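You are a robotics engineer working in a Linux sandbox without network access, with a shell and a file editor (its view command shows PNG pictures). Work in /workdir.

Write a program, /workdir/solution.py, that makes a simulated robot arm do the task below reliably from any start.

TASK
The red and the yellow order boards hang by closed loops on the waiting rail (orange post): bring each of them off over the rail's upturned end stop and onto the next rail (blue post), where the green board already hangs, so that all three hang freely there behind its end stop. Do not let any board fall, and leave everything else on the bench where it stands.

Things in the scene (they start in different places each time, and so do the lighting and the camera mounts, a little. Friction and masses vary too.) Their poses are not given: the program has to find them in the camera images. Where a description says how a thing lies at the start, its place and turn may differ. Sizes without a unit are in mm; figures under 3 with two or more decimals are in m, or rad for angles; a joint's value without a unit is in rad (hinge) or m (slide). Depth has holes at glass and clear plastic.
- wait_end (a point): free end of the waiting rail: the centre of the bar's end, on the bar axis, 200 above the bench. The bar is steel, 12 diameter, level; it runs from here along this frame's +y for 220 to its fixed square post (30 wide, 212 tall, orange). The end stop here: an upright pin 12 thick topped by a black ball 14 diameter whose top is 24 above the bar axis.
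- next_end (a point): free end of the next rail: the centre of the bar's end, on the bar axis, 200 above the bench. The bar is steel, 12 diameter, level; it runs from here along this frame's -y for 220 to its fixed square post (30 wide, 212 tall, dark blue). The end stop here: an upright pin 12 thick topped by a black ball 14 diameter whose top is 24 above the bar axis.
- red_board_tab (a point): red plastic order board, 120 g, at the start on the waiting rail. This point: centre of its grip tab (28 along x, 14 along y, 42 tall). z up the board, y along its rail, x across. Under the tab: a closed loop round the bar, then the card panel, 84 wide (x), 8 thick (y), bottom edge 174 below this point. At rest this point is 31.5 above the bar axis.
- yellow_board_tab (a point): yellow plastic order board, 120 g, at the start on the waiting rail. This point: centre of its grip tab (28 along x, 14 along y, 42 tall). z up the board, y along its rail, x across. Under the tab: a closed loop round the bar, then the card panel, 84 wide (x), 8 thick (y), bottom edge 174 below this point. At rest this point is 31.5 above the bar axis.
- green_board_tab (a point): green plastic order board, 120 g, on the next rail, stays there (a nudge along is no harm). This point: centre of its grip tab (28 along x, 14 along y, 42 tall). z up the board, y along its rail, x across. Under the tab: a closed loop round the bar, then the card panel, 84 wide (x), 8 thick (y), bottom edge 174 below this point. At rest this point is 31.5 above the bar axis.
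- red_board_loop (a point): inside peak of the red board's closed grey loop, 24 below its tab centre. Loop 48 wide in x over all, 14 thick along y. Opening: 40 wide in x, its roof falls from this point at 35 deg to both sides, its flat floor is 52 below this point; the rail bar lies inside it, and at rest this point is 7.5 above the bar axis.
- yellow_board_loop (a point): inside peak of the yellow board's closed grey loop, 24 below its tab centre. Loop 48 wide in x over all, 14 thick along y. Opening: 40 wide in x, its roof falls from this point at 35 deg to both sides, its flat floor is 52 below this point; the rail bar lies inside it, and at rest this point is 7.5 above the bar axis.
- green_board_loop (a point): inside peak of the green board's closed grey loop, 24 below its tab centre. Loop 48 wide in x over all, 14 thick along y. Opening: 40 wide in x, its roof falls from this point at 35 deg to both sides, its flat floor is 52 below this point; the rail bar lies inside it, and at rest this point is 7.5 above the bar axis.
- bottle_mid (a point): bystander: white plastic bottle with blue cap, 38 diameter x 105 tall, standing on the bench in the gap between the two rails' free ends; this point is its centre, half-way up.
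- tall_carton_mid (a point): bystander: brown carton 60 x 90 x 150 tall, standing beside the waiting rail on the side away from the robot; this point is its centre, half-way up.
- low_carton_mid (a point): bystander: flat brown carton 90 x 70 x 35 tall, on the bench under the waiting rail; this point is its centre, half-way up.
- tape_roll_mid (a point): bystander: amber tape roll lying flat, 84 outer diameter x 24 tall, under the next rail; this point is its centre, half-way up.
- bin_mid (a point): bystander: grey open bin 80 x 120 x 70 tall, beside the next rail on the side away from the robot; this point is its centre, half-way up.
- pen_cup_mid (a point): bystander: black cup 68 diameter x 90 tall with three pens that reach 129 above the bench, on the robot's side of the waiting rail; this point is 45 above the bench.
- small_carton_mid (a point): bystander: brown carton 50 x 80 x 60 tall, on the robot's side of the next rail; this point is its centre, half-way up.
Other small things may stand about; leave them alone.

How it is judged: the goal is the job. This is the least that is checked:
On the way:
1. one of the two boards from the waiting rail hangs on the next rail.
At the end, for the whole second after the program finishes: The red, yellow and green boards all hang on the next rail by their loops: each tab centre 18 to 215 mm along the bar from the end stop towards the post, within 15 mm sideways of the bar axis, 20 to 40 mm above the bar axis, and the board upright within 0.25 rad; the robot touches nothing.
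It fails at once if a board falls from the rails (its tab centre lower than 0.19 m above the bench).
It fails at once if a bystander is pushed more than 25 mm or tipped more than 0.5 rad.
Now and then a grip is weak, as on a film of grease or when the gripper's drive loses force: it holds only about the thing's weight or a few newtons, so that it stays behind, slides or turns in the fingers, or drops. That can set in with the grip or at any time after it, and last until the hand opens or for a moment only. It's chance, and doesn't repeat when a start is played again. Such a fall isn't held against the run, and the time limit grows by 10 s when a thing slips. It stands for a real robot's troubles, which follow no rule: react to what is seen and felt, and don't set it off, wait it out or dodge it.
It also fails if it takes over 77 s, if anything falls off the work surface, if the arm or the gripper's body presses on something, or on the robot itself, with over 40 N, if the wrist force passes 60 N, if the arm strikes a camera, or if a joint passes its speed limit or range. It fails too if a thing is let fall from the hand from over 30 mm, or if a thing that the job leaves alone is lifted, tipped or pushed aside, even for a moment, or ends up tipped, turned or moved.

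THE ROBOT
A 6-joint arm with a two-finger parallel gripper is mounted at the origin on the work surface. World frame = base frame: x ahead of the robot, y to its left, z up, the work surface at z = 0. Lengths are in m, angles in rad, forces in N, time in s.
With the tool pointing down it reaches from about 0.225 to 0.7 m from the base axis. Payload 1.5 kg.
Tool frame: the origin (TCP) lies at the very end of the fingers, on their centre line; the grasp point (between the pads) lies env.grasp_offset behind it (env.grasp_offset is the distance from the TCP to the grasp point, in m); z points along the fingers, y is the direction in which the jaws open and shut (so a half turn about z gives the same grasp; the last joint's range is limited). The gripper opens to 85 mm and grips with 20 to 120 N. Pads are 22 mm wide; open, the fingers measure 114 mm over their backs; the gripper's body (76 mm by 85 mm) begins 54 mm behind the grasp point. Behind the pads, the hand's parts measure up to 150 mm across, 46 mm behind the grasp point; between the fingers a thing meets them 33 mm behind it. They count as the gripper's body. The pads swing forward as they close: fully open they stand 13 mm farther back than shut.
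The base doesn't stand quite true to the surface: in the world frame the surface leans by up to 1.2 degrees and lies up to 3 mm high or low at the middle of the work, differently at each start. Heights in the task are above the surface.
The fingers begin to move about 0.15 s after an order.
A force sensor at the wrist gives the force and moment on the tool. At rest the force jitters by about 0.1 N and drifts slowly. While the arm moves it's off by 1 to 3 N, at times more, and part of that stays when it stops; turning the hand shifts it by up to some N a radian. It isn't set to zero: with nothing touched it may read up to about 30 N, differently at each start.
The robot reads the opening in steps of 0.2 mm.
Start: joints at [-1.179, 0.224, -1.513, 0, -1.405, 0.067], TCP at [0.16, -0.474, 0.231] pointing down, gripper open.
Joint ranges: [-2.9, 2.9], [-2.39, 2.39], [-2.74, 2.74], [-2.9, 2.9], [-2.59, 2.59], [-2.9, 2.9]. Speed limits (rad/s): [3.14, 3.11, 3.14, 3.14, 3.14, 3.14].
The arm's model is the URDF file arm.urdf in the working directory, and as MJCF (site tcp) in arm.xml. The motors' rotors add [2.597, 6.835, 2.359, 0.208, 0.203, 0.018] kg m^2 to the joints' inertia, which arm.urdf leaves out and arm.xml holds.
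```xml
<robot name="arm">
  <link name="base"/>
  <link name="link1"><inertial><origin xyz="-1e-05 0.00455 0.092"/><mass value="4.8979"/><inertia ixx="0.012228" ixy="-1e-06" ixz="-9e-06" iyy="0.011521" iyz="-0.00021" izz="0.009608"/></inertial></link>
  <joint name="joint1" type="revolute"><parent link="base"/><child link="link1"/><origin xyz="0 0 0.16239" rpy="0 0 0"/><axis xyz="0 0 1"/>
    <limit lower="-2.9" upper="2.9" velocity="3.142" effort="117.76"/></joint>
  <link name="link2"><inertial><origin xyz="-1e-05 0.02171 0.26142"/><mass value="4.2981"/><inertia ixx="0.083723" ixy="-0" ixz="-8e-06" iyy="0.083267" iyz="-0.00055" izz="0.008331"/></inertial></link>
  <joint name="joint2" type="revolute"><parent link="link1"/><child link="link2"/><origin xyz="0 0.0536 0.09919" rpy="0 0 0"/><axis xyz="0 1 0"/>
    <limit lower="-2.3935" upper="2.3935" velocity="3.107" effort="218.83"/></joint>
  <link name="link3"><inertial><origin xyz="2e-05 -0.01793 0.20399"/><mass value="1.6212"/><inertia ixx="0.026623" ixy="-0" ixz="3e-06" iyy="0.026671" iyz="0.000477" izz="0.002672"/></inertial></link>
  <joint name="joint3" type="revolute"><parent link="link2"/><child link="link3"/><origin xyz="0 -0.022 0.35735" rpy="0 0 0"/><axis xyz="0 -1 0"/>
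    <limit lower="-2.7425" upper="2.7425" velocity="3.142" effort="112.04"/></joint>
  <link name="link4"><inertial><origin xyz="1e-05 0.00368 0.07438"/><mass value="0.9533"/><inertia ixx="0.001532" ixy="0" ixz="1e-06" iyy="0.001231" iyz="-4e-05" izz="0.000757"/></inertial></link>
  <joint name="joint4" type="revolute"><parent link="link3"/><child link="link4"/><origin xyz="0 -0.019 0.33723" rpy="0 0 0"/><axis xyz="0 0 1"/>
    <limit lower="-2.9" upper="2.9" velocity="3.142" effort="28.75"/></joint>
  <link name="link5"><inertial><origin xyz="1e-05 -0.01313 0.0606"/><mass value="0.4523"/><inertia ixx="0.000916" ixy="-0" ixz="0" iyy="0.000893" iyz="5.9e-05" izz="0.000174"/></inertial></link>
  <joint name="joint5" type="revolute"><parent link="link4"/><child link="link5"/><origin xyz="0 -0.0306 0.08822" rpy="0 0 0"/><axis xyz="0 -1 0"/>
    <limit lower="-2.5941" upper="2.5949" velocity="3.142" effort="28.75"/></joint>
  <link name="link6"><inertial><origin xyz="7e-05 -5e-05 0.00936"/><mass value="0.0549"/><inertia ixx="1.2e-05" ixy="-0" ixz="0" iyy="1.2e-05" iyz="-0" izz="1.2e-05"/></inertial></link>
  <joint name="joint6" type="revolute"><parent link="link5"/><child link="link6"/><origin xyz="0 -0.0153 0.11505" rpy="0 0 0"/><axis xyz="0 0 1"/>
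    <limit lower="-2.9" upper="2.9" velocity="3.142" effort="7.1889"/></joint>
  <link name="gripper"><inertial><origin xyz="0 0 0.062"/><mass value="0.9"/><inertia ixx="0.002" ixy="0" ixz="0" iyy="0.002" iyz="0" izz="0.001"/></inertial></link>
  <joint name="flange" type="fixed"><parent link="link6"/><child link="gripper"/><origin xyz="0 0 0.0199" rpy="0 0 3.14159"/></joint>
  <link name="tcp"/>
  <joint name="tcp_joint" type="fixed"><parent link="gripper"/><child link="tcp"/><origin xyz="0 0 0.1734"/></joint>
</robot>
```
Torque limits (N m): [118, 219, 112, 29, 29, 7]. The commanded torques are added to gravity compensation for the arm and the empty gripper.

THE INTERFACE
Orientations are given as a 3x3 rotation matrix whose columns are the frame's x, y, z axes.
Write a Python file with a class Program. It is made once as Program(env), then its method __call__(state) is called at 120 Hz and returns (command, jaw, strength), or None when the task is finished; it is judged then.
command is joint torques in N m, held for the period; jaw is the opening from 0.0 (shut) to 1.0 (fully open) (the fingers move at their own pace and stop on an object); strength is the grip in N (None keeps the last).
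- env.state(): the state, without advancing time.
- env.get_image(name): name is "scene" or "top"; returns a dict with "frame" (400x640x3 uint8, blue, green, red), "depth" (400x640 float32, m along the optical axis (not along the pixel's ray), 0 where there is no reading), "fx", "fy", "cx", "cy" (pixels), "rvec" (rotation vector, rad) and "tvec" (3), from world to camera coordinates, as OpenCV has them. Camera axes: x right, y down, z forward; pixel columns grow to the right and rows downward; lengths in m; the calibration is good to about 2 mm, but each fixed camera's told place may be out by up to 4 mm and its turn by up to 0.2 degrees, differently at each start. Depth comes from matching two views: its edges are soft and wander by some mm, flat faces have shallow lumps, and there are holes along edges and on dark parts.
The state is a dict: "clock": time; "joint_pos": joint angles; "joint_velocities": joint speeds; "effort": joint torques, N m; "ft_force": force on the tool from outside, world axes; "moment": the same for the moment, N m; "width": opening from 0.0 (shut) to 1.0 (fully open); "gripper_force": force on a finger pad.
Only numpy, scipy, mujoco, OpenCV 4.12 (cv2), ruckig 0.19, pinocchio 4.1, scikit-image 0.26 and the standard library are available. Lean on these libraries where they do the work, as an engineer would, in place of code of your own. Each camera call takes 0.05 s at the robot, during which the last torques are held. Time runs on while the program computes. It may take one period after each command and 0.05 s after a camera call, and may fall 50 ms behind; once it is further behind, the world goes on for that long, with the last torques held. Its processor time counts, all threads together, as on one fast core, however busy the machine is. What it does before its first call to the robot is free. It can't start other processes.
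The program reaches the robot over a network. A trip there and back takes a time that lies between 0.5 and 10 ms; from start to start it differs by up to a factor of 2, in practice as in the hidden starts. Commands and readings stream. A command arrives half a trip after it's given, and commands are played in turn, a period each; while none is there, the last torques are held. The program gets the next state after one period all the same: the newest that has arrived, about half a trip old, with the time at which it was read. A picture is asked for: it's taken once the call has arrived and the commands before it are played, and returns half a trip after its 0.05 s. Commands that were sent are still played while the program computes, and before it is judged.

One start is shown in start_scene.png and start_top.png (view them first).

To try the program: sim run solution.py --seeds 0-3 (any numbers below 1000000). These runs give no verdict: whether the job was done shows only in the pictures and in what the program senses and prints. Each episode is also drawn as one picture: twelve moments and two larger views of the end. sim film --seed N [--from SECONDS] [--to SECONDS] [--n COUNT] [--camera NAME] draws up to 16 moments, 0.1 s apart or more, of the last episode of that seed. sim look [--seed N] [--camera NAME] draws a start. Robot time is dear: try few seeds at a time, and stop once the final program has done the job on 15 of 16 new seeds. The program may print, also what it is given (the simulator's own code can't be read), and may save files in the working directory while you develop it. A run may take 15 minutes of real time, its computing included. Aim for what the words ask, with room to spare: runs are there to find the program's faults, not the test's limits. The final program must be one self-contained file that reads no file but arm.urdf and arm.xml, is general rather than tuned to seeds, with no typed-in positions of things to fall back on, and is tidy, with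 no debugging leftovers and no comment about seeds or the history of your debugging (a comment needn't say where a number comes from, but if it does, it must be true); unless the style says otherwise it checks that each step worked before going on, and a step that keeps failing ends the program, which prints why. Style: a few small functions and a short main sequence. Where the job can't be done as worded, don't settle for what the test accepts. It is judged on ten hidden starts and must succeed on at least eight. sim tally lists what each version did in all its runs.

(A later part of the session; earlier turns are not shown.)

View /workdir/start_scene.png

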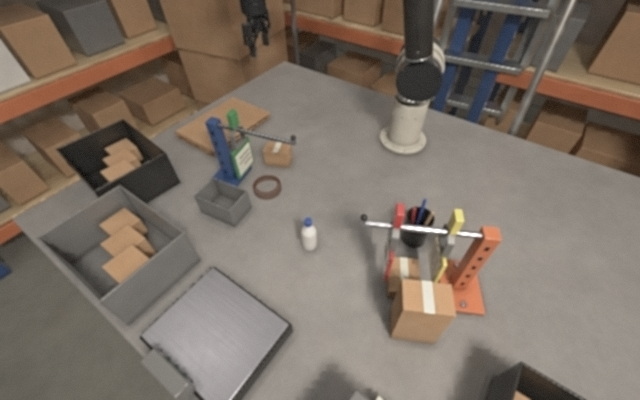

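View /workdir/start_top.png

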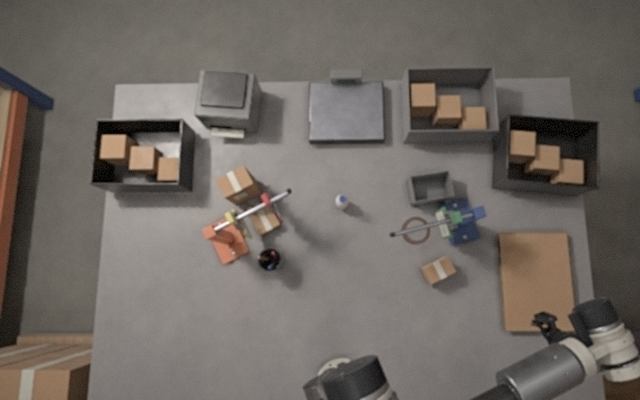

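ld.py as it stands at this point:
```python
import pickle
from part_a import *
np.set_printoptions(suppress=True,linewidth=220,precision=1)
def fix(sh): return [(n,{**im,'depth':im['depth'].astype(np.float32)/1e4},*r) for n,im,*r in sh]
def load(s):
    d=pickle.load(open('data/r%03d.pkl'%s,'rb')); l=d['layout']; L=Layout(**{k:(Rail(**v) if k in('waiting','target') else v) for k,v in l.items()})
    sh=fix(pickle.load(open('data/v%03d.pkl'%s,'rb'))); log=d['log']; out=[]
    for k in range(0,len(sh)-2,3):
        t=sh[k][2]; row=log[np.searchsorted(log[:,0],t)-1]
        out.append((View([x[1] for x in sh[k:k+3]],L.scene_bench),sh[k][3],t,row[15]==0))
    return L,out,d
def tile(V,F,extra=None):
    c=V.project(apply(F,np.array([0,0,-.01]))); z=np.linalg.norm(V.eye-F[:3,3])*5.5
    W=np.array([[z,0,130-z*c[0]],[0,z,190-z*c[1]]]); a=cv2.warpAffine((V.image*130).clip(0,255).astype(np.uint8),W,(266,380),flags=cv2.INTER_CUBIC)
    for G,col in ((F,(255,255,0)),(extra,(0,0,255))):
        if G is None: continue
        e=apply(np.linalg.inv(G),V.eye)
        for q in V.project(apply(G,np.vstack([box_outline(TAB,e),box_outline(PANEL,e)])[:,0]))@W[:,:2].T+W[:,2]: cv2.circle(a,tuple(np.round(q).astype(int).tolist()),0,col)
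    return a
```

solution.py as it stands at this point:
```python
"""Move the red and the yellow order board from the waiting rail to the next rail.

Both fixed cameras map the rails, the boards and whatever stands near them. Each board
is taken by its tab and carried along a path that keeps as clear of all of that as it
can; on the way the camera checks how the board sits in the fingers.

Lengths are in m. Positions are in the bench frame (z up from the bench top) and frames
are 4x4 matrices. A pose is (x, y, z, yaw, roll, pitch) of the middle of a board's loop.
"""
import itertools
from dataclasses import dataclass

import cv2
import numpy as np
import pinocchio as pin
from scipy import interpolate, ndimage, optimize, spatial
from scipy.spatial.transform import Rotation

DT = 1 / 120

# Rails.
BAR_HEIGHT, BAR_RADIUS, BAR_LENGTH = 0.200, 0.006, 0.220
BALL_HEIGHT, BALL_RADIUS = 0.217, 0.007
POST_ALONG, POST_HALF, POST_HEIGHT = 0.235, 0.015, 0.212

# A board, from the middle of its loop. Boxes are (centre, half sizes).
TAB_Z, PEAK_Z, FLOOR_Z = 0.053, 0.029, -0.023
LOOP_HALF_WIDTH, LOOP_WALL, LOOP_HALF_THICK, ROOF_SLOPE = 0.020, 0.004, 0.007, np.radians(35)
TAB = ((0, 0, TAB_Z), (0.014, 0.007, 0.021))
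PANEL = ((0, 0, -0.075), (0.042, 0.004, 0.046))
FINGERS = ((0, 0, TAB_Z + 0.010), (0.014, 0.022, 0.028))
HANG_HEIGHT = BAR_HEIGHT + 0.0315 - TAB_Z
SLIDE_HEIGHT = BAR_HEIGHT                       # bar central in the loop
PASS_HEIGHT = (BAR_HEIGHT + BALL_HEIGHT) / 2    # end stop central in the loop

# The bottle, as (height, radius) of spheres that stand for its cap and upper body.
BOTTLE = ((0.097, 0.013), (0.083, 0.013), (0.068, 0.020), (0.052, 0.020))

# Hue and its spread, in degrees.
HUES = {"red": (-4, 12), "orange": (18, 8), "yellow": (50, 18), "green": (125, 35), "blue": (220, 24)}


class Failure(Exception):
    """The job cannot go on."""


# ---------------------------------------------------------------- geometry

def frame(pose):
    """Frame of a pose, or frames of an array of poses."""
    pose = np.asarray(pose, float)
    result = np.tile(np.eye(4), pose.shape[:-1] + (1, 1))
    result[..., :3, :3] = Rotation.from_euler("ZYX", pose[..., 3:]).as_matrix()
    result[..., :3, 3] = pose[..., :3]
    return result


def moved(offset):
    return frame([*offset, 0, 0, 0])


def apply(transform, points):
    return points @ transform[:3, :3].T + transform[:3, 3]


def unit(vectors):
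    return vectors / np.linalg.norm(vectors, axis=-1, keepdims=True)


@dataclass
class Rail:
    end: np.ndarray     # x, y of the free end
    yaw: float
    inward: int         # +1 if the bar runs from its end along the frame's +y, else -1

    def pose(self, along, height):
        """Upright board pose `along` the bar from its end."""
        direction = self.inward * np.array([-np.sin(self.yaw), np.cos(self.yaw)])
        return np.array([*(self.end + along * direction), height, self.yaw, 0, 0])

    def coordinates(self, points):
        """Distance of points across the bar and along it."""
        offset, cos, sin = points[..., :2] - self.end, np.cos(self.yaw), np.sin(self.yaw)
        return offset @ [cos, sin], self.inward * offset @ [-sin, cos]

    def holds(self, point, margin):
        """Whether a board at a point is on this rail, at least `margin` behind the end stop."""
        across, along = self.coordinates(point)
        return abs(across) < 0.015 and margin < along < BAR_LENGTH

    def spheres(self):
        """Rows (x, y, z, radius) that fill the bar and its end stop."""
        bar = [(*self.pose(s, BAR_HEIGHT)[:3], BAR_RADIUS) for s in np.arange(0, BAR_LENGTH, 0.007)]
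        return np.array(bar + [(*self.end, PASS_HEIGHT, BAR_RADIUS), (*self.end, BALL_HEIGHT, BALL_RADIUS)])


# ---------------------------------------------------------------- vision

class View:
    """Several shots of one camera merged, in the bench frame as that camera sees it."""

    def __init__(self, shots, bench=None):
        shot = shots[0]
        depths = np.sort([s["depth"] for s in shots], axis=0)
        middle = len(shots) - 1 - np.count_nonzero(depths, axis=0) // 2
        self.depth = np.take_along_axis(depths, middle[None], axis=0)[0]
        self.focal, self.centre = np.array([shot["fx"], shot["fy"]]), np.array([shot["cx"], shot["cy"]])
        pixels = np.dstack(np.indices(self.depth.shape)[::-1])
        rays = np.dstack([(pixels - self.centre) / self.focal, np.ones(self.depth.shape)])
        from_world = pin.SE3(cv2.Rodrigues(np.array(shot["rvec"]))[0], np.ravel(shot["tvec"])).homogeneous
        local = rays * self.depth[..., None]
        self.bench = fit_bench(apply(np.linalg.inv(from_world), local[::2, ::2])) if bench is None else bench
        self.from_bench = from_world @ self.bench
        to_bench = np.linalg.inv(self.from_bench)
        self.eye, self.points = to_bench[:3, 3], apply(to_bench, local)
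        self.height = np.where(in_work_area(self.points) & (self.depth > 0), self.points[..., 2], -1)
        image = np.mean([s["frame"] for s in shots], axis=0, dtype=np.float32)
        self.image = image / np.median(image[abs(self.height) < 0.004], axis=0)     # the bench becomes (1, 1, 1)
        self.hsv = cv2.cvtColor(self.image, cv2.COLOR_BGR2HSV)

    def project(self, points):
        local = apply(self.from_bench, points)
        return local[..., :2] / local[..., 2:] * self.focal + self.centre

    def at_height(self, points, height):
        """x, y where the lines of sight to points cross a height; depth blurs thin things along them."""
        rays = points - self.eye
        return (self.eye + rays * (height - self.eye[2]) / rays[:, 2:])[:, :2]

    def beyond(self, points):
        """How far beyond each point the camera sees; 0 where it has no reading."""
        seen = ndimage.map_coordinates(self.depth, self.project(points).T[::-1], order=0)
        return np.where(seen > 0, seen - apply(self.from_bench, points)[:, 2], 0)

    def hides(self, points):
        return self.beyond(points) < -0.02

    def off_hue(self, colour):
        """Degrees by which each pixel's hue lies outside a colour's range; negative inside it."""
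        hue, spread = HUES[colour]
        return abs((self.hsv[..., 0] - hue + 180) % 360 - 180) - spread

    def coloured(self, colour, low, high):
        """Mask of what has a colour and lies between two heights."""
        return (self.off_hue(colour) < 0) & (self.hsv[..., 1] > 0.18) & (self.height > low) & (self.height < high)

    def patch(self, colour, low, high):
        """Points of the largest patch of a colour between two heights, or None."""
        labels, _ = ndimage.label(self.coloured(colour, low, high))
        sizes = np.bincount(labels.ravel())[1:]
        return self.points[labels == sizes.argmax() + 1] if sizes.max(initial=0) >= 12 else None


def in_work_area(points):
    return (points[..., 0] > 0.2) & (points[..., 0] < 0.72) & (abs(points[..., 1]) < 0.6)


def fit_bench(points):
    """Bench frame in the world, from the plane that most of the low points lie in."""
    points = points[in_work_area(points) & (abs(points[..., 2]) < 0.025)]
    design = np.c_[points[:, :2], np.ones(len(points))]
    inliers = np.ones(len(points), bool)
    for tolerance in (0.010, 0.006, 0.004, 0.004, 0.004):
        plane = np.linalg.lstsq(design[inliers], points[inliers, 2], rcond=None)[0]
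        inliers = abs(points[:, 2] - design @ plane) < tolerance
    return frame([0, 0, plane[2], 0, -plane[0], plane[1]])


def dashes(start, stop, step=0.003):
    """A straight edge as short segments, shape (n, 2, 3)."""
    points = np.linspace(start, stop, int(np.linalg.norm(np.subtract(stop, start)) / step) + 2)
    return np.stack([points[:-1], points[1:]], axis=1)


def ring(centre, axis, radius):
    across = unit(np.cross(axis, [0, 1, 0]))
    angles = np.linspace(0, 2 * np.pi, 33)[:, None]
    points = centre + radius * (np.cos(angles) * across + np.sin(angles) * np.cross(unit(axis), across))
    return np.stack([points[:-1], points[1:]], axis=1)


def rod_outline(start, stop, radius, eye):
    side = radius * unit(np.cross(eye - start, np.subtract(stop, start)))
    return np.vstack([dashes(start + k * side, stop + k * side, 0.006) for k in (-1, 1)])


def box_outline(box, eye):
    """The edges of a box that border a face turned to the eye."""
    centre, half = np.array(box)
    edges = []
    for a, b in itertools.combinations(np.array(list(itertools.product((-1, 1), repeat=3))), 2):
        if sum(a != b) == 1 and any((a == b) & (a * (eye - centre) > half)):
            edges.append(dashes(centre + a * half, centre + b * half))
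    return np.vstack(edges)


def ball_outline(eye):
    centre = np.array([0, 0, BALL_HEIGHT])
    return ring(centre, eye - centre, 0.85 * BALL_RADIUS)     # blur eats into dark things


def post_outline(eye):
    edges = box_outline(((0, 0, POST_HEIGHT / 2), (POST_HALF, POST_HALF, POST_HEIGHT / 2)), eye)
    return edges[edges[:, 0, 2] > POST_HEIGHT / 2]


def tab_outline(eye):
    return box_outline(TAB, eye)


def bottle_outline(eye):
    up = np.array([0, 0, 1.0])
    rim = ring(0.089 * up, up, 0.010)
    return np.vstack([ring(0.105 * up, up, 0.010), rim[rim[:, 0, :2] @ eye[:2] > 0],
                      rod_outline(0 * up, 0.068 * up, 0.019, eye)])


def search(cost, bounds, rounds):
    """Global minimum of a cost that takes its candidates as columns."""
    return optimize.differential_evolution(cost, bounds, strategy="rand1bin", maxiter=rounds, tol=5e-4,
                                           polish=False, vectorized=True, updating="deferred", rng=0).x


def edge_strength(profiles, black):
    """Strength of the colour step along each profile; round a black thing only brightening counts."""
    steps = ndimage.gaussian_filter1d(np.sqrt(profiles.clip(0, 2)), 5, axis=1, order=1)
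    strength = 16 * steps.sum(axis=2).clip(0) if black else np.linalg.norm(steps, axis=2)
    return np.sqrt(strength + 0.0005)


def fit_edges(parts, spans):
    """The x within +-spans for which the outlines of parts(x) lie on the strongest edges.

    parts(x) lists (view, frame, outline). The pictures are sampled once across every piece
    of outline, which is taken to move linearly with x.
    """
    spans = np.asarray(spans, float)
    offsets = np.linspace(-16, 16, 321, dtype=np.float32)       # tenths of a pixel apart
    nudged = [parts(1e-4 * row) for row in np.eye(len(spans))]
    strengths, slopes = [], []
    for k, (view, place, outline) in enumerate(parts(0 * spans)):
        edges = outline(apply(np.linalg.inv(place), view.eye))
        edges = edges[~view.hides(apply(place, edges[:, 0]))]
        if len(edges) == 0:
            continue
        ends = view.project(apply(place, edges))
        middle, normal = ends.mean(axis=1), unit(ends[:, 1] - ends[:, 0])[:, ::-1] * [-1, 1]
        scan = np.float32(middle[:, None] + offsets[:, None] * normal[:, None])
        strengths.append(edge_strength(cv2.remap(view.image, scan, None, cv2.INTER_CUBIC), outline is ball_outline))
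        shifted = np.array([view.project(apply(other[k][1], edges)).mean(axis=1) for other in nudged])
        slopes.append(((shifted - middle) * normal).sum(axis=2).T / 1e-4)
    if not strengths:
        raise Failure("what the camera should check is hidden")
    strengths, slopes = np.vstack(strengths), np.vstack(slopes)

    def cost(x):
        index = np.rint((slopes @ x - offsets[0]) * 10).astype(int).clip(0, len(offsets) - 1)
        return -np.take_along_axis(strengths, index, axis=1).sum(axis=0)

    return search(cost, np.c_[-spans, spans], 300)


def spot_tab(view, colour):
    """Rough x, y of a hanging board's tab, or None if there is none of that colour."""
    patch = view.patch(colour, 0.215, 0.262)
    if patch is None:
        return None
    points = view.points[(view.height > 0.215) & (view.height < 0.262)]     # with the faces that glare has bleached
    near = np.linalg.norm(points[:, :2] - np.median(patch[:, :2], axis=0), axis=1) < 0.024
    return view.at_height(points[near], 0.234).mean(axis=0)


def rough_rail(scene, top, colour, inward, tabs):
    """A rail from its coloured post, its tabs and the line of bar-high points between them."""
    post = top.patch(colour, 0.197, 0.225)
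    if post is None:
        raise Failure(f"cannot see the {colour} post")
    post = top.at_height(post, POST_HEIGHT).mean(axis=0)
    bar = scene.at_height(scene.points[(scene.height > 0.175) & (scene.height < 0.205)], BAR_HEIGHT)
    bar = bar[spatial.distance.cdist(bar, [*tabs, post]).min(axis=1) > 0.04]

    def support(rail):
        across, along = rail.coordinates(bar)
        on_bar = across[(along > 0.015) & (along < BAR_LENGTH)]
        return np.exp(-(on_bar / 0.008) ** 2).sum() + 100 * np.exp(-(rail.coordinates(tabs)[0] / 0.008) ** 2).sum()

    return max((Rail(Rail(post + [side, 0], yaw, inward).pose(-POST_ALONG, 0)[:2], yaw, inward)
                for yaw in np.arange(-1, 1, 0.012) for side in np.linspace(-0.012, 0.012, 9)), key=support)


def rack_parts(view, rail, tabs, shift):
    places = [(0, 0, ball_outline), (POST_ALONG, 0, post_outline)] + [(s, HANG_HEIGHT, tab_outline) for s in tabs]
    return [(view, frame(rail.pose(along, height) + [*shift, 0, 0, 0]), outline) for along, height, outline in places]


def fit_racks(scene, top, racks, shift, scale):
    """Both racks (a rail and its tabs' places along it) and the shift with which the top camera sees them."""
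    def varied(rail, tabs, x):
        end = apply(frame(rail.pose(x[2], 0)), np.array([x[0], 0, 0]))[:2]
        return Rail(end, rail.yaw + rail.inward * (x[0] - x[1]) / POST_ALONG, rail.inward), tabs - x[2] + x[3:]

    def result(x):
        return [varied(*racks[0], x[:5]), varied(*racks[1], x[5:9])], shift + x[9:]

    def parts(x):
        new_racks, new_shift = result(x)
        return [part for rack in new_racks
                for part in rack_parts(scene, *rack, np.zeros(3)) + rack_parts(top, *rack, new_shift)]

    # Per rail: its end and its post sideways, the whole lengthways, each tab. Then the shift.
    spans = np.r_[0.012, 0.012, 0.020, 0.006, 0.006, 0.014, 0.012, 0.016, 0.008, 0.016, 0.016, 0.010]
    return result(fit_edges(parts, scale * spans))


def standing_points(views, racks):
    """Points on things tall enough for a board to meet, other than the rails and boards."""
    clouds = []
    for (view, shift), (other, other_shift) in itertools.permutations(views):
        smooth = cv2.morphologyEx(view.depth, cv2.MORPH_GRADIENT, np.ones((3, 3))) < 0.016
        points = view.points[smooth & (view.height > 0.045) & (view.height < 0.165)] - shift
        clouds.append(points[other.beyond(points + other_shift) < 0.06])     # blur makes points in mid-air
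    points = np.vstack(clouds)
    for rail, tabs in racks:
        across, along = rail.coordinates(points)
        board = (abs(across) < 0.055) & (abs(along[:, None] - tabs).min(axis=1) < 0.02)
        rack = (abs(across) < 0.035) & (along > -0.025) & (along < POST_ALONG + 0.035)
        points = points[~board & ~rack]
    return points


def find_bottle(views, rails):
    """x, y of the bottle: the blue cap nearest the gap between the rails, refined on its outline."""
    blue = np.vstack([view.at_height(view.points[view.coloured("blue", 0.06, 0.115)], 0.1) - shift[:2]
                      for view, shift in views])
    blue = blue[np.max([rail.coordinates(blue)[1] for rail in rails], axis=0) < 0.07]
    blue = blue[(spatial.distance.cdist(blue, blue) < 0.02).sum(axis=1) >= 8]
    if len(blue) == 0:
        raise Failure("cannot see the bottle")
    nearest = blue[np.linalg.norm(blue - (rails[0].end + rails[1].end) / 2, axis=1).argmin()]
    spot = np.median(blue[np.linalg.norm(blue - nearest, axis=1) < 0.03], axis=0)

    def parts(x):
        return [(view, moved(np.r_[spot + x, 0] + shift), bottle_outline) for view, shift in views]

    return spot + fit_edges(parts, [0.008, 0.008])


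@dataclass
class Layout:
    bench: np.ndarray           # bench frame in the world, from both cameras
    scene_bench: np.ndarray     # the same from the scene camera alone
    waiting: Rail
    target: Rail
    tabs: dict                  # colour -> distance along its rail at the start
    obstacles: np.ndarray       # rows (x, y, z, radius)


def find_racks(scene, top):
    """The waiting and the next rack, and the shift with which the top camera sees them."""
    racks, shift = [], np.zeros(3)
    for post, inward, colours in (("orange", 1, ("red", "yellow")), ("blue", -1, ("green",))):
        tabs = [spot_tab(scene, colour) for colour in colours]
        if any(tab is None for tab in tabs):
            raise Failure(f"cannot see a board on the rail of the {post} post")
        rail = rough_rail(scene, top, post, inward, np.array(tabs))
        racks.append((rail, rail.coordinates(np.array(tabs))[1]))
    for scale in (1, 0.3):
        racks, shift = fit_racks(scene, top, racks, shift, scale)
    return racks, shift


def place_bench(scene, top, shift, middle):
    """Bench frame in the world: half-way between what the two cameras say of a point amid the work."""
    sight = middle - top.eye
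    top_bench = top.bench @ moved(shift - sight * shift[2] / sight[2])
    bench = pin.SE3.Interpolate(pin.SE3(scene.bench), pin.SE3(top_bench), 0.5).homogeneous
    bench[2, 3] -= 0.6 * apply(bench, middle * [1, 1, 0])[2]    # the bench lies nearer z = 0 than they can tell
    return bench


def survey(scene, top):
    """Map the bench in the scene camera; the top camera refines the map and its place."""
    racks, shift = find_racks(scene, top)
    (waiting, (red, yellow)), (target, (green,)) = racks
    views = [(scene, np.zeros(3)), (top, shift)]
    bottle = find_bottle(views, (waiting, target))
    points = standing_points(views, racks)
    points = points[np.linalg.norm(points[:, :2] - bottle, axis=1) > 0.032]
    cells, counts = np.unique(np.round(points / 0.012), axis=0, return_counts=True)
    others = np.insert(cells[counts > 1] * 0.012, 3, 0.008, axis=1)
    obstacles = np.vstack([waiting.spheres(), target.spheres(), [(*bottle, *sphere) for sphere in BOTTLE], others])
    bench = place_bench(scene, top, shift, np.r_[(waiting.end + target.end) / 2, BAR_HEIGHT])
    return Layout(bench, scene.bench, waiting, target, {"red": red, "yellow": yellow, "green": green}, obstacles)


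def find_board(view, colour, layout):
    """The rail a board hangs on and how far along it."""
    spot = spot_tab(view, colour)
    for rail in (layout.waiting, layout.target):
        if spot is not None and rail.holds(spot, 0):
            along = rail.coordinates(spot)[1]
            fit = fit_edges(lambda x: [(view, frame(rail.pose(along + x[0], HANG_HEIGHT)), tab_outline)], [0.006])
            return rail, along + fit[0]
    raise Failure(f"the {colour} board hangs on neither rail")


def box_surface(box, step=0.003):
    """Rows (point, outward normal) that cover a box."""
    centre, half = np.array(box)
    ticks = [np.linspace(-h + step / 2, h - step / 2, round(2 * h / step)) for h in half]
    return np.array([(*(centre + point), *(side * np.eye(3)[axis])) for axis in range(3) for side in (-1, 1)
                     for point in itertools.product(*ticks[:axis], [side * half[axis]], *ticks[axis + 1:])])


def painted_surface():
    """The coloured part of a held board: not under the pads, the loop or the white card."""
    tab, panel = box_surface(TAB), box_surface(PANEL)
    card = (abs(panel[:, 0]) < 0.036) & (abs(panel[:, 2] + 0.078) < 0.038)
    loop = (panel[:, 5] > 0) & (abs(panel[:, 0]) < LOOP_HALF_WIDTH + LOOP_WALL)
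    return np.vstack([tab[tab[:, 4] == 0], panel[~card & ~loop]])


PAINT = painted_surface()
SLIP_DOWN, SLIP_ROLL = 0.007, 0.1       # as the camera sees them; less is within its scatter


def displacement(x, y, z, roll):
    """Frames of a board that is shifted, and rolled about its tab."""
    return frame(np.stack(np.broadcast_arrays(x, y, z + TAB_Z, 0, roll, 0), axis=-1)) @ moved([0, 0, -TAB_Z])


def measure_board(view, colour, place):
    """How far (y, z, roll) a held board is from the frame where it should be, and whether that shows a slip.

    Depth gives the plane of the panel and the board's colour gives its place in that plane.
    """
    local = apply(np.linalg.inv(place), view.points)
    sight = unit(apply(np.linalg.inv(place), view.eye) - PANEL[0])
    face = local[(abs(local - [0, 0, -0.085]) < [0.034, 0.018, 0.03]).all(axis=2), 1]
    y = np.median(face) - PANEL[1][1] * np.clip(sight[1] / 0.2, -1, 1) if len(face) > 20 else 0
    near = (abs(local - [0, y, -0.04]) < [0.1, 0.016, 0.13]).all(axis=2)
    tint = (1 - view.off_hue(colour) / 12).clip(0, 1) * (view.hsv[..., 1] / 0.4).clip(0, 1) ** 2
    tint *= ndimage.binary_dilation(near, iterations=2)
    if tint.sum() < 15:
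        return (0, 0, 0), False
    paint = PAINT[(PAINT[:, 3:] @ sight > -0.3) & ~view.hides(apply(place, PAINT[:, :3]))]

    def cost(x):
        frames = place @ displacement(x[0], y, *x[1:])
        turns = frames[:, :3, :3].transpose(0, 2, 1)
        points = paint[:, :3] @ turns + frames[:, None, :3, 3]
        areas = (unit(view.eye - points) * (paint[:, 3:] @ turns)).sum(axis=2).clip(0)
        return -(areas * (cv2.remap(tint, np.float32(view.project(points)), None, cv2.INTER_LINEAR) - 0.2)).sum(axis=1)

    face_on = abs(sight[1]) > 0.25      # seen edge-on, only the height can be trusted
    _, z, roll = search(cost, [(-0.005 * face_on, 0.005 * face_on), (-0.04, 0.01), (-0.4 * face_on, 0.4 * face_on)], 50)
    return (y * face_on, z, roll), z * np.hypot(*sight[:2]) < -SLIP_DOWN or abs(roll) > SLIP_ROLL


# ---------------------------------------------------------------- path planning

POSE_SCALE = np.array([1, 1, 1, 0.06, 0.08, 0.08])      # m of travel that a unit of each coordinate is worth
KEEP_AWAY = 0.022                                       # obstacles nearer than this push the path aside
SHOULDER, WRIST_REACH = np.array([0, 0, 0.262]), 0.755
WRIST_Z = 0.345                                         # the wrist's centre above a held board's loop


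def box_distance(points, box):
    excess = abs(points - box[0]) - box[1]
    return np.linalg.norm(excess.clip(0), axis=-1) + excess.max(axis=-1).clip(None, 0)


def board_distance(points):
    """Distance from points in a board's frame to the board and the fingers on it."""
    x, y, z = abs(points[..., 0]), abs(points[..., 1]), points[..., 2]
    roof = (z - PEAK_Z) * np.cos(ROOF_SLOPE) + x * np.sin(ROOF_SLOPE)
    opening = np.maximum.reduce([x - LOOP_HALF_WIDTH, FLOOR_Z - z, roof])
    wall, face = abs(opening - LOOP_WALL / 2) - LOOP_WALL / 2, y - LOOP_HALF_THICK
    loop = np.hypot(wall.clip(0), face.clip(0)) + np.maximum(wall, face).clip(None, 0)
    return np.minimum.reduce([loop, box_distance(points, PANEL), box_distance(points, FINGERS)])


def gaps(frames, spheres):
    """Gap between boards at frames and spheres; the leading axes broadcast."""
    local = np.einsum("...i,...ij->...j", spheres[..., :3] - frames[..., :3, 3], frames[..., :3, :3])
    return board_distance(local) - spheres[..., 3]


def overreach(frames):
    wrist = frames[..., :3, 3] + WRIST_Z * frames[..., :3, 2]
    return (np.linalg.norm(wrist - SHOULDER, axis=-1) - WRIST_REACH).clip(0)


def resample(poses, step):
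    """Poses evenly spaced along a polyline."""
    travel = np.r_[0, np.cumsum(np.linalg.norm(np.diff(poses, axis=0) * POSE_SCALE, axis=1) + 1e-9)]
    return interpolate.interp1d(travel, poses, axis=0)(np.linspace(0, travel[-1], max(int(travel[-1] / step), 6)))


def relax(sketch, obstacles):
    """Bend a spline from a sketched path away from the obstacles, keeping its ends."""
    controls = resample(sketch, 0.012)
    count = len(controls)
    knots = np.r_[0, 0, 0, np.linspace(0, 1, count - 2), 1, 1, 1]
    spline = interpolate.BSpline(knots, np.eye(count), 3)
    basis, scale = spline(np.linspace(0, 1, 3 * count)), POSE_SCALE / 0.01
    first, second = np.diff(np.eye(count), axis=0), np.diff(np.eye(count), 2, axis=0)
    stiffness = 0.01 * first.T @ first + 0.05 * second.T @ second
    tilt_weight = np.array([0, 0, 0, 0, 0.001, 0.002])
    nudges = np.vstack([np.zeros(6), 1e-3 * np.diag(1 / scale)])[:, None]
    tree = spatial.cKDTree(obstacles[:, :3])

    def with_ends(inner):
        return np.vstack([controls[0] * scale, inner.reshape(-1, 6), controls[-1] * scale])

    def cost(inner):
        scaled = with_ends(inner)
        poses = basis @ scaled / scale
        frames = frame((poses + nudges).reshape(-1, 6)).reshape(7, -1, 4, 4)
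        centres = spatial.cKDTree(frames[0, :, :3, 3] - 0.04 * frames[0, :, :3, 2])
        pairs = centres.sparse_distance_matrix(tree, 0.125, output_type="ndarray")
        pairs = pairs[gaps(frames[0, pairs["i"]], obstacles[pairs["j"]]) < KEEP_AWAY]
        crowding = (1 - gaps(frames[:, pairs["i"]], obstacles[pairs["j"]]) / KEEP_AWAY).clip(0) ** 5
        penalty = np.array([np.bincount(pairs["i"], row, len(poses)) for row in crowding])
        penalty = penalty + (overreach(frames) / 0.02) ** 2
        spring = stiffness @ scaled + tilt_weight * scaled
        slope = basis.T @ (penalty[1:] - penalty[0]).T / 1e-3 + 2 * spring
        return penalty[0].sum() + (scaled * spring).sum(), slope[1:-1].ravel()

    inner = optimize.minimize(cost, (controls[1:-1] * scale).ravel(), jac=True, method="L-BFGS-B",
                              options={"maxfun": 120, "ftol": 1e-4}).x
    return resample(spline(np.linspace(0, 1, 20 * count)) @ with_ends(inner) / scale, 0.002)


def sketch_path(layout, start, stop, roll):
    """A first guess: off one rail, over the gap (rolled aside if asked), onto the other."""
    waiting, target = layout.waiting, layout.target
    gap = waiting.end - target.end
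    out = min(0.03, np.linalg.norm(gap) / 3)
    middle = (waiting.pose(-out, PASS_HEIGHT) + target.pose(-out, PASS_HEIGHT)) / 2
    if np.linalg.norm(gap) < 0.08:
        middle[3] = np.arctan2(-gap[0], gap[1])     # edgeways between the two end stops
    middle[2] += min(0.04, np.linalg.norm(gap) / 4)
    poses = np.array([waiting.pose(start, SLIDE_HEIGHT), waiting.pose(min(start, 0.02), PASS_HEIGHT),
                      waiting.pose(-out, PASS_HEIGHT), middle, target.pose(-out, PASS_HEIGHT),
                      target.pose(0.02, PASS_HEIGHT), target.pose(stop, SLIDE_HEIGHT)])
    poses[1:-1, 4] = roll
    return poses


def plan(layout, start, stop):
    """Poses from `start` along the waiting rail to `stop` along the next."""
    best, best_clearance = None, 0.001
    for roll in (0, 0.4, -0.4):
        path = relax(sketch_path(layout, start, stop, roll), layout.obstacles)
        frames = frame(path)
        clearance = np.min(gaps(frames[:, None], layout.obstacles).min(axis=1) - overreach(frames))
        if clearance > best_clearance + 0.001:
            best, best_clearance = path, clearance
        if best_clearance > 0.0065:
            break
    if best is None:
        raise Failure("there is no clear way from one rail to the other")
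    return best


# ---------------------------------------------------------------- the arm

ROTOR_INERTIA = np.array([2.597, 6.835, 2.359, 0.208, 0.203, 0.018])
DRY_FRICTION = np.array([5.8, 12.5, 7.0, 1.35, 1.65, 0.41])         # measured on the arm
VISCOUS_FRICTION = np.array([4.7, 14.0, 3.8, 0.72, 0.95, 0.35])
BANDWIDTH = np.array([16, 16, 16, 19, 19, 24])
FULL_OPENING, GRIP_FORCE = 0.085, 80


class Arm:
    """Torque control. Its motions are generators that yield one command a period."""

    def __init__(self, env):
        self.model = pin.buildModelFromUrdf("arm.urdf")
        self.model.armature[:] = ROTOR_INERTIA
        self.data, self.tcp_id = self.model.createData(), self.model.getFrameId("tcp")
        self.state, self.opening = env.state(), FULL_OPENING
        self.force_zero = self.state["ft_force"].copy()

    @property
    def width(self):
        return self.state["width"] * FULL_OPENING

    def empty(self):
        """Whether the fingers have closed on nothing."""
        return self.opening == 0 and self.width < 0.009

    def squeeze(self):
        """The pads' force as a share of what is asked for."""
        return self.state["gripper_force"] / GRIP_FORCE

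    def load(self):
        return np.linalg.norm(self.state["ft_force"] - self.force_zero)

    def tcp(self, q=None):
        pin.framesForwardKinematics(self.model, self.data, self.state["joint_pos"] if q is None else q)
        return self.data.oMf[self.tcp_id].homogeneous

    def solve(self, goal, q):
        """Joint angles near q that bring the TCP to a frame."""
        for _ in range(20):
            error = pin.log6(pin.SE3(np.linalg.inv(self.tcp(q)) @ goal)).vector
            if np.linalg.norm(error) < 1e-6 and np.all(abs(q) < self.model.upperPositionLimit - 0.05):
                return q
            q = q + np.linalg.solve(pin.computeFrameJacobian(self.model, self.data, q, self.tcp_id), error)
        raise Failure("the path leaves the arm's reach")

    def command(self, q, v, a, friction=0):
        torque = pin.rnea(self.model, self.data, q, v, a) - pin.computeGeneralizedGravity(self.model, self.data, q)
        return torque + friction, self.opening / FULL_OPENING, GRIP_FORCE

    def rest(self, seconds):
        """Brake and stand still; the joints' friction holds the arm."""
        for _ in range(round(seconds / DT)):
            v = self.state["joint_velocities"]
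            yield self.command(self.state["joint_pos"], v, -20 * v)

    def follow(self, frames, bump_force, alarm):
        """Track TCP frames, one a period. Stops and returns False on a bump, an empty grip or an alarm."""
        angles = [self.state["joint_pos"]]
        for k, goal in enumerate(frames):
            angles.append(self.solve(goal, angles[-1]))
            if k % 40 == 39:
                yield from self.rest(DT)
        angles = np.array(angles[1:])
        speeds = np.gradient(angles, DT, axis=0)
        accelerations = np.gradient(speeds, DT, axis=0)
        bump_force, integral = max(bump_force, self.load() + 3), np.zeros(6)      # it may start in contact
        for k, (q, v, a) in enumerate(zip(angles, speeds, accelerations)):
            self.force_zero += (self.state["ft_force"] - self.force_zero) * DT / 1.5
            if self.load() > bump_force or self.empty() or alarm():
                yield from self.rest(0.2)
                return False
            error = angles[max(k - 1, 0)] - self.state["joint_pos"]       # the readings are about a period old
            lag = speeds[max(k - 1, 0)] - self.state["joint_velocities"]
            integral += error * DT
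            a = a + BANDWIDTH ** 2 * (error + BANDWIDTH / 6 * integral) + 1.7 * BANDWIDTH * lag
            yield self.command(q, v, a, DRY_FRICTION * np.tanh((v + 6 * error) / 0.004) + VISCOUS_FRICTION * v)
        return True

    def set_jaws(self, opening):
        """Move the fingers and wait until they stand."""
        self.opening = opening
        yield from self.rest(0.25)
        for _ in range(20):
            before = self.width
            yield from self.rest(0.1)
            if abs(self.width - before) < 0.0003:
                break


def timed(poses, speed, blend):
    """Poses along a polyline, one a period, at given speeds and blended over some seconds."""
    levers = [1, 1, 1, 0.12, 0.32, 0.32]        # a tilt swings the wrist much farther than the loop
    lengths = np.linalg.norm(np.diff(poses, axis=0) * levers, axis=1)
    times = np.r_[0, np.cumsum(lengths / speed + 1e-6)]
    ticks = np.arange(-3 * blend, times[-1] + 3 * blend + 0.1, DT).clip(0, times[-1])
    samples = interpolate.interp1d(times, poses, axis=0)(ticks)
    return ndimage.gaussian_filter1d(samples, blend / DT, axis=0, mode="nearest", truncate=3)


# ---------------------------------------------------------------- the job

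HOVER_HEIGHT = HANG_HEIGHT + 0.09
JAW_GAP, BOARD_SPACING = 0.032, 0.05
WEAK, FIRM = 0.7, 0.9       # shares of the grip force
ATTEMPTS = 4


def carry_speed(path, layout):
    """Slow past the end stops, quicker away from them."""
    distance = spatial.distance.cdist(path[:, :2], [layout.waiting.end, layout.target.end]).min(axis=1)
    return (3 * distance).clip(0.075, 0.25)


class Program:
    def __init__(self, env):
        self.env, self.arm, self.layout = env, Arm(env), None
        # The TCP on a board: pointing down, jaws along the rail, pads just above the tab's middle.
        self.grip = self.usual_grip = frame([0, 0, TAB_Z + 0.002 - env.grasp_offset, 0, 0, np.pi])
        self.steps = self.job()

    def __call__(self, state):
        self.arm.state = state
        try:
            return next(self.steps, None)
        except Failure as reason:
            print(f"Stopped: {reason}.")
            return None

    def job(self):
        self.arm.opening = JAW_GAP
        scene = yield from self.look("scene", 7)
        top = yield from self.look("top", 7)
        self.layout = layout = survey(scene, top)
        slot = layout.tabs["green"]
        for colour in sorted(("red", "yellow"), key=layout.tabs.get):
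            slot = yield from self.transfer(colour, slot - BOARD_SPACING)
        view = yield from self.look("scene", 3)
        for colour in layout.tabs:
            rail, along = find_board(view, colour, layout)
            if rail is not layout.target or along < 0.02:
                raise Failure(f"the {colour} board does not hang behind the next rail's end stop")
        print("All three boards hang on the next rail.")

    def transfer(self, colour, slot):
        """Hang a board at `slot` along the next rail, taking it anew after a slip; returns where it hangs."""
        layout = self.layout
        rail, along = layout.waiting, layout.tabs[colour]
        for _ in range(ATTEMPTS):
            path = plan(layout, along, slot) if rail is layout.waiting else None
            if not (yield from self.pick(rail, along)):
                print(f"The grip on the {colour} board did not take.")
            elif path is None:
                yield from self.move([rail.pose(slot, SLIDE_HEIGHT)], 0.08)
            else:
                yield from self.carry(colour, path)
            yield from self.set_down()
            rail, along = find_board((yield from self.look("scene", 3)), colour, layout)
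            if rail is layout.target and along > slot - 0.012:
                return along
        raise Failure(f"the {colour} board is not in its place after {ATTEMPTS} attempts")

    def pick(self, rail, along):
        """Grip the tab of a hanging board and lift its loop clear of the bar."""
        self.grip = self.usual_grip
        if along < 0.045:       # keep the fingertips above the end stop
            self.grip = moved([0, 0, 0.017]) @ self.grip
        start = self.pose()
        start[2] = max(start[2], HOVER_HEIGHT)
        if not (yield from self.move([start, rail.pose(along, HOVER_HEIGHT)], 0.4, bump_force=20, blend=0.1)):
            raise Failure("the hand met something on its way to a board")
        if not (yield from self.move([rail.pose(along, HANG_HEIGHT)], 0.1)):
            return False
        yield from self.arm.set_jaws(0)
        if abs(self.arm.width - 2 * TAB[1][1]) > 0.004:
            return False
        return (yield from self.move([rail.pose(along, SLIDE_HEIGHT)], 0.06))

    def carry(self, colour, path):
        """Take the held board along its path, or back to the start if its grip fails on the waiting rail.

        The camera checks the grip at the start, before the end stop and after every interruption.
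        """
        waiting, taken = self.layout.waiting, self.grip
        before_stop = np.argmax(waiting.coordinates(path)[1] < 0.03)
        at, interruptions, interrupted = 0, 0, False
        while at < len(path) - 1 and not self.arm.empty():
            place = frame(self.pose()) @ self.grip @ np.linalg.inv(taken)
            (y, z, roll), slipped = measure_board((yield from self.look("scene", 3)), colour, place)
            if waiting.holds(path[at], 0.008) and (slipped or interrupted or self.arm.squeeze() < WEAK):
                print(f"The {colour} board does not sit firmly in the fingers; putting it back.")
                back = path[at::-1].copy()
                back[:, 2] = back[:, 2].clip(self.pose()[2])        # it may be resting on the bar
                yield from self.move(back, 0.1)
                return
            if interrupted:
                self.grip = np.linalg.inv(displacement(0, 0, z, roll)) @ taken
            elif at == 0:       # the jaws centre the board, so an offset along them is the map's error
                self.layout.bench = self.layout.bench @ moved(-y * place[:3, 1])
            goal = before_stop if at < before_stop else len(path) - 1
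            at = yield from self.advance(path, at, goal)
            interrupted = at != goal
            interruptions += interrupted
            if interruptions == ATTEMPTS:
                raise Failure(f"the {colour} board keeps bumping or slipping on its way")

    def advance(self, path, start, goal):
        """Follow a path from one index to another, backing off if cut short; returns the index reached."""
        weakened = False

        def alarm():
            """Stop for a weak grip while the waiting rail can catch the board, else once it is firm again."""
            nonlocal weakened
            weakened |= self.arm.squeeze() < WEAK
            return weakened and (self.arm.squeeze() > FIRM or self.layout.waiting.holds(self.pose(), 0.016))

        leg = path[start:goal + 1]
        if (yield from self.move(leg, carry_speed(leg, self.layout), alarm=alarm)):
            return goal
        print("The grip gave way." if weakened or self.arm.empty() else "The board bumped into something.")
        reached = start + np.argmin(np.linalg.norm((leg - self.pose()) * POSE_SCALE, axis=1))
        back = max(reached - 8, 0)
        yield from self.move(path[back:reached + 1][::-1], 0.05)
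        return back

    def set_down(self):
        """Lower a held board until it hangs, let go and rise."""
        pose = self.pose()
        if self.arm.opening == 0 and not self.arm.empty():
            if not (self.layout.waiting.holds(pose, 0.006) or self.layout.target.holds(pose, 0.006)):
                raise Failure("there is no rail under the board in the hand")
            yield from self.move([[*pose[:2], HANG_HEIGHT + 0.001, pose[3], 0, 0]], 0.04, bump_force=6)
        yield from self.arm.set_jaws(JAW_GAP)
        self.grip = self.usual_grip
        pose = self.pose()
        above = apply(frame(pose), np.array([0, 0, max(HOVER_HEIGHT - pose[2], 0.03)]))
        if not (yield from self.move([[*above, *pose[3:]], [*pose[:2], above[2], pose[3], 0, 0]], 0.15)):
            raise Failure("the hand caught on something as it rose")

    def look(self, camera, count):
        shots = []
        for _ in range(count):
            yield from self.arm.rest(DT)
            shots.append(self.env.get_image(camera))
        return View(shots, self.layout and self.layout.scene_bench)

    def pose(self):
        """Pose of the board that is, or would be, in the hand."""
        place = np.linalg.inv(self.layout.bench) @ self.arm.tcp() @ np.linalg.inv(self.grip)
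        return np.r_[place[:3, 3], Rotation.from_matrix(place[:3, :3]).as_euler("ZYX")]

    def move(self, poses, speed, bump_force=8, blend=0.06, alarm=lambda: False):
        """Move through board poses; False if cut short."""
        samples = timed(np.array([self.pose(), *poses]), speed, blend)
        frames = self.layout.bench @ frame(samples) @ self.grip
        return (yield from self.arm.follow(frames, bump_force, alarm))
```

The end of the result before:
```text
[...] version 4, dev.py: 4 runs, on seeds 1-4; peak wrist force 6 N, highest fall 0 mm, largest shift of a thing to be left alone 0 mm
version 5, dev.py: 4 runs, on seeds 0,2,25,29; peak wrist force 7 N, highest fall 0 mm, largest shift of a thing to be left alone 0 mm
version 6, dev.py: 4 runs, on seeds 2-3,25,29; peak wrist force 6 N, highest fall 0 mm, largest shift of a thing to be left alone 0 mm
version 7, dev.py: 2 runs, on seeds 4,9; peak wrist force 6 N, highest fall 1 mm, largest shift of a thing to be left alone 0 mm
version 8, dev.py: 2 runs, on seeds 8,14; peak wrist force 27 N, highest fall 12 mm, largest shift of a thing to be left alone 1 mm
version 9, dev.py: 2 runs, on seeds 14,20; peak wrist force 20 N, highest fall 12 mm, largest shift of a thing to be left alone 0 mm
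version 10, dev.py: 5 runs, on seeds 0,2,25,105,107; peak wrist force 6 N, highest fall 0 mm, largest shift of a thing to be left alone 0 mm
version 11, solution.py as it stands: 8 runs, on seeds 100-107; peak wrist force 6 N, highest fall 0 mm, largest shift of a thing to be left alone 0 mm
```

```bash
cd /workdir && export OMP_NUM_THREADS=1 OPENBLAS_NUM_THREADS=1 && cat > t9.py <<'E'
from ld import *
L,S,d=load(107); T=[]
for V,pose,t,held in S:
    if not held: continue
    F=frame(pose); r={c:measure_board(V,c,F) for c in('red','yellow')}
    print('%.1f'%t,{c:((np.array(v[0])*1e3).round(1),v[1]) for c,v in r.items()},unit(apply(np.linalg.inv(F),V.eye)-PANEL[0]).round(2).tolist())
    y,z,ro=r['yellow'][0]
    T.append(tile(V,F,F@displacement(0,y,z,ro)))
cv2.imwrite('a.png',np.hstack(T[:6]))
E
python t9.py
```

```text
7.6 {'red': (array([-0.7,  0.6, 30.5]), np.False_), 'yellow': (array([ -0.7, -39.9, 399.7]), np.True_)} [0.58, 0.33, 0.75]
8.8 {'red': (array([-0.3,  0.1, 46.2]), np.False_), 'yellow': (array([0., 0., 0.]), False)} [0.56, 0.28, 0.78]
20.1 {'red': (array([ -0. , -39.9,   0. ]), np.True_), 'yellow': (array([ -0. , -10.9,   0. ]), np.False_)} [0.6, 0.22, 0.77]
27.2 {'red': (array([ -0. , -39.9,   0. ]), np.True_), 'yellow': (array([ -0. , -11.7,   0. ]), np.True_)} [0.6, 0.22, 0.77]
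34.3 {'red': (array([0., 0., 0.]), False), 'yellow': (array([ -0. , -10.4,   0. ]), np.False_)} [0.6, 0.22, 0.77]
35.8 {'red': (array([0., 0., 0.]), False), 'yellow': (array([-0.2, -0.4, 40.4]), np.False_)} [0.56, 0.27, 0.78]
```

View /workdir/a.png

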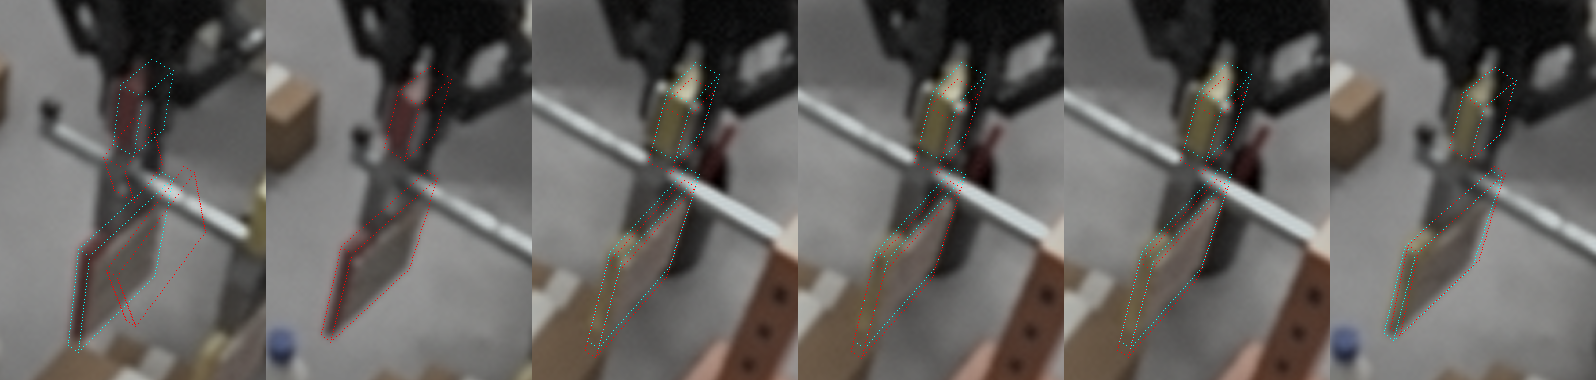

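```bash
cd /workdir && export OMP_NUM_THREADS=1 OPENBLAS_NUM_THREADS=1 && cat > t10.py <<'E'
from ld import *
import glob,os
for f in sorted(glob.glob('data/v*.pkl')):
    s=int(f[6:9])
    try: L,S,d=load(s)
    except Exception as e: print(s,e); continue
    if not S: continue
    V=View([x[1] for x in fix(d['shots'][:7])],L.scene_bench)
    out=[]
    for c in('yellow','red'):
        F=frame(L.waiting.pose(L.tabs[c],HANG_HEIGHT))
        for box in (TAB,PANEL):
            P=box_surface(box); P=P[(P[:,3]>0)&(abs(P[:,1])<0.002)]
            p=apply(F,P[:,:3]); p=p[~V.hides(p)]
            if len(p)==0: out.append('hidden'); continue
            h=cv2.remap(V.hsv,np.float32(V.project(p))[None],None,cv2.INTER_NEAREST)[0]
            out.append('%s h %s s %.2f'%(c[0],np.percentile((h[:,0]+180)%360-180,[10,50,90]).round(),np.median(h[:,1])))
    m=(abs(V.height-0.15)<0.005); a,al=L.waiting.coordinates(V.points); m&=(a>0.06)&(V.hsv[...,1]>0.15)
    print(s,' | '.join(out),'| carton',np.percentile(V.hsv[m][:,0],[10,50,90]).round() if m.any() else None,'%.2f'%np.median(V.hsv[m][:,1]))
E
python t10.py
```

```text
0 y h [46. 46. 48.] s 0.33 | y h [38. 44. 46.] s 0.24 | r h [4. 5. 6.] s 0.42 | r h [ 6.  8. 11.] s 0.37 | carton [24. 25. 25.] 0.33
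2 y h [44. 44. 45.] s 0.40 | y h [41. 44. 45.] s 0.33 | r h [2. 2. 3.] s 0.54 | r h [3. 4. 7.] s 0.44 | carton [29. 29. 30.] 0.31
3 y h [42. 44. 46.] s 0.40 | y h [40. 41. 41.] s 0.31 | r h [1. 1. 1.] s 0.52 | r h [5. 7. 9.] s 0.51 | carton [29. 30. 30.] 0.32
4 y h [38. 39. 41.] s 0.39 | y h [35. 36. 37.] s 0.32 | r h [0. 1. 1.] s 0.35 | r h [ 7.  9. 11.] s 0.33 | carton [26. 26. 27.] 0.30
8 y h [36. 40. 45.] s 0.27 | y h [37. 39. 40.] s 0.23 | r h [3. 4. 5.] s 0.38 | r h [ 8.  9. 12.] s 0.40 | carton [26. 27. 27.] 0.32
9 y h [31. 33. 36.] s 0.45 | y h [33. 33. 34.] s 0.35 | r h [1. 1. 1.] s 0.46 | r h [4. 7. 8.] s 0.34 | carton [30. 32. 33.] 0.27
14 y h [45. 45. 47.] s 0.38 | y h [39. 44. 44.] s 0.25 | r h [-0.  1.  1.] s 0.45 | r h [3. 5. 8.] s 0.36 | carton [29. 29. 29.] 0.26
20 y h [46. 46. 48.] s 0.38 | y h [37. 43. 44.] s 0.29 | r h [1. 2. 2.] s 0.47 | r h [4. 4. 5.] s 0.28 | carton [32. 33. 33.] 0.31
25 y h [39. 40. 43.] s 0.32 | y h [33. 37. 38.] s 0.26 | r h [-1.  0.  1.] s 0.54 | r h [1. 1. 4.] s 0.40 | carton [28. 30. 31.] 0.31
29 y h [50. 52. 55.] s 0.40 | y h [47. 48. 49.] s 0.29 | r h [-0.  0.  0.] s 0.51 | r h [3. 4. 7.] s 0.40 | carton [31. 31. 33.] 0.33
105 y h [42. 45. 48.] s 0.41 | y h [39. 41. 44.] s 0.34 | r h [-1. -0.  0.] s 0.56 | r h [2. 4. 9.] s 0.45 | carton [26. 27. 27.] 0.33
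107 y h [47. 48. 50.] s 0.36 | y h [35. 37. 39.] s 0.38 | r h [1. 1. 2.] s 0.42 | r h [ 4.  6. 11.] s 0.28 | carton [30. 30. 31.] 0.30
```

```bash
cd /workdir && export OMP_NUM_THREADS=1 OPENBLAS_NUM_THREADS=1 && python - <<'E'
a=open('part_a.py').read(); b=open('part_b.py').read()
def rep(s,o,n):
    assert s.count(o)==1,o
    return s.replace(o,n)
a=rep(a,'''should be, and whether that shows a slip.

    Depth gives''','''should be, and that in units of scatter.

    Depth gives''')
a=rep(a,"SLIP_DOWN, SLIP_ROLL = 0.007, 0.1       # as the camera sees them; less is within its scatter",
"SCATTER_DOWN, SCATTER_ROLL = 0.007, 0.1     # how far off the camera may see a board that has not slipped")
a=rep(a,"return (0, 0, 0), False","return (0, 0, 0), 0")
a=rep(a,"z * np.hypot(*sight[:2]) < -SLIP_DOWN or abs(roll) > SLIP_ROLL","max(-z * np.hypot(*sight[:2]) / SCATTER_DOWN, abs(roll) / SCATTER_ROLL)")
b=rep(b,"        for _ in range(ATTEMPTS):\n            path","        for attempt in range(ATTEMPTS):\n            path")
b=rep(b,"""            else:
                yield from self.carry(colour, path)""","""            else:       # a slip that shows anew after each fresh grip may be the camera's own error
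                yield from self.carry(colour, path, slip_limit=1 + attempt / 2)""")
b=rep(b,"def carry(self, colour, path):","def carry(self, colour, path, slip_limit):")
b=rep(b,"(y, z, roll), slipped = ","(y, z, roll), slip = ")
b=rep(b,"(slipped or interrupted or","(slip > slip_limit or interrupted or")
b=rep(b,'''                print(f"The {colour} board does not sit firmly in the fingers; putting it back.")
''','''                print(f"Putting the {colour} board back: grip at {self.arm.squeeze():.0%} of its force, "
                      f"board seen {-1000 * z:.0f} mm low and turned by {roll:.2f} rad.")
''')
open('part_a.py','w').write(a); open('part_b.py','w').write(b)
E
cat part_a.py part_b.py > solution.py; awk 'length>120' solution.py; python -m pyflakes solution.py 2>&1 | head
cat > t11.py <<'E'
from ld import *
import glob
for f in sorted(glob.glob('data/v*.pkl')):
    s=int(f[6:9]); L,S,d=load(s); out=[]
    for V,pose,t,held in S:
        if not held: continue
        F=frame(pose); r={c:measure_board(V,c,F) for c in('red','yellow')}
        out.append('%.0fs r%.1f y%.1f'%(t,r['red'][1],r['yellow'][1]))
    print(s,' | '.join(out))
E
python t11.py; sim run solution.py --seeds 107
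```

```text
0 9s r0.0 y0.2 | 10s r0.0 y0.0 | 27s r0.0 y3.0 | 28s r0.0 y0.0
2 7s r0.0 y2.0 | 15s r0.0 y0.5 | 16s r0.0 y0.0 | 31s r0.1 y4.0 | 33s r0.0 y0.0
3 8s r0.0 y0.0 | 9s r0.0 y0.0 | 12s r0.0 y0.2 | 23s r0.2 y4.0 | 24s r0.2 y0.0 | 28s r0.2 y0.0
4 8s r0.0 y3.3 | 9s r0.0 y0.0 | 12s r1.1 y0.0 | 23s r3.3 y0.1 | 25s r0.0 y0.0 | 28s r0.0 y0.1
8 8s r0.0 y0.4 | 11s r0.0 y2.4 | 19s r0.0 y0.5 | 21s r0.0 y2.1 | 29s r0.0 y0.4 | 31s r0.0 y0.6 | 34s r0.0 y0.2 | 37s r0.0 y2.6 | 46s r0.3 y3.7 | 48s r1.5 y4.0 | 56s r0.4 y3.7 | 58s r0.5 y0.0
9 8s r0.0 y0.0 | 9s r0.0 y0.0 | 12s r0.6 y0.0 | 14s r0.9 y0.0 | 25s r0.0 y0.0 | 26s r0.0 y0.0 | 30s r0.0 y0.1
14 8s r0.0 y3.1 | 10s r1.6 y0.0 | 17s r0.0 y3.1 | 18s r0.2 y0.0 | 21s r2.0 y0.0 | 39s r0.0 y0.0 | 41s r0.0 y0.1
20 8s r0.0 y0.1 | 16s r0.0 y0.3 | 22s r0.0 y1.0 | 40s r0.1 y3.3 | 42s r0.0 y0.0
25 8s r0.0 y0.2 | 10s r0.0 y0.3 | 25s r0.0 y3.1 | 32s r0.0 y3.1 | 34s r0.2 y0.0
29 9s r0.0 y2.3 | 10s r0.0 y0.0 | 16s r0.2 y2.5 | 26s r0.0 y0.2 | 28s r0.0 y0.0 | 33s r0.0 y0.1
105 8s r0.0 y3.4 | 10s r0.0 y0.0 | 23s r0.0 y0.1 | 24s r0.0 y0.0
107 8s r0.3 y4.0 | 9s r0.5 y0.0 | 20s r3.6 y1.0 | 27s r3.6 y1.1 | 34s r0.0 y0.9 | 36s r0.0 y0.4
seed 107: ran (30.42 s, 2.72 s of it while the program computed)
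  peaks (forces smoothed over 0.04 s; joint_speed as a share of its limit): {'wrist_N': 6.07, 'joint_speed': 0.35}
  printed:
    All three boards hang on the next rail.
seed 107 drawn, picture: /workdir/pics/film_64_107.png
1 run
```

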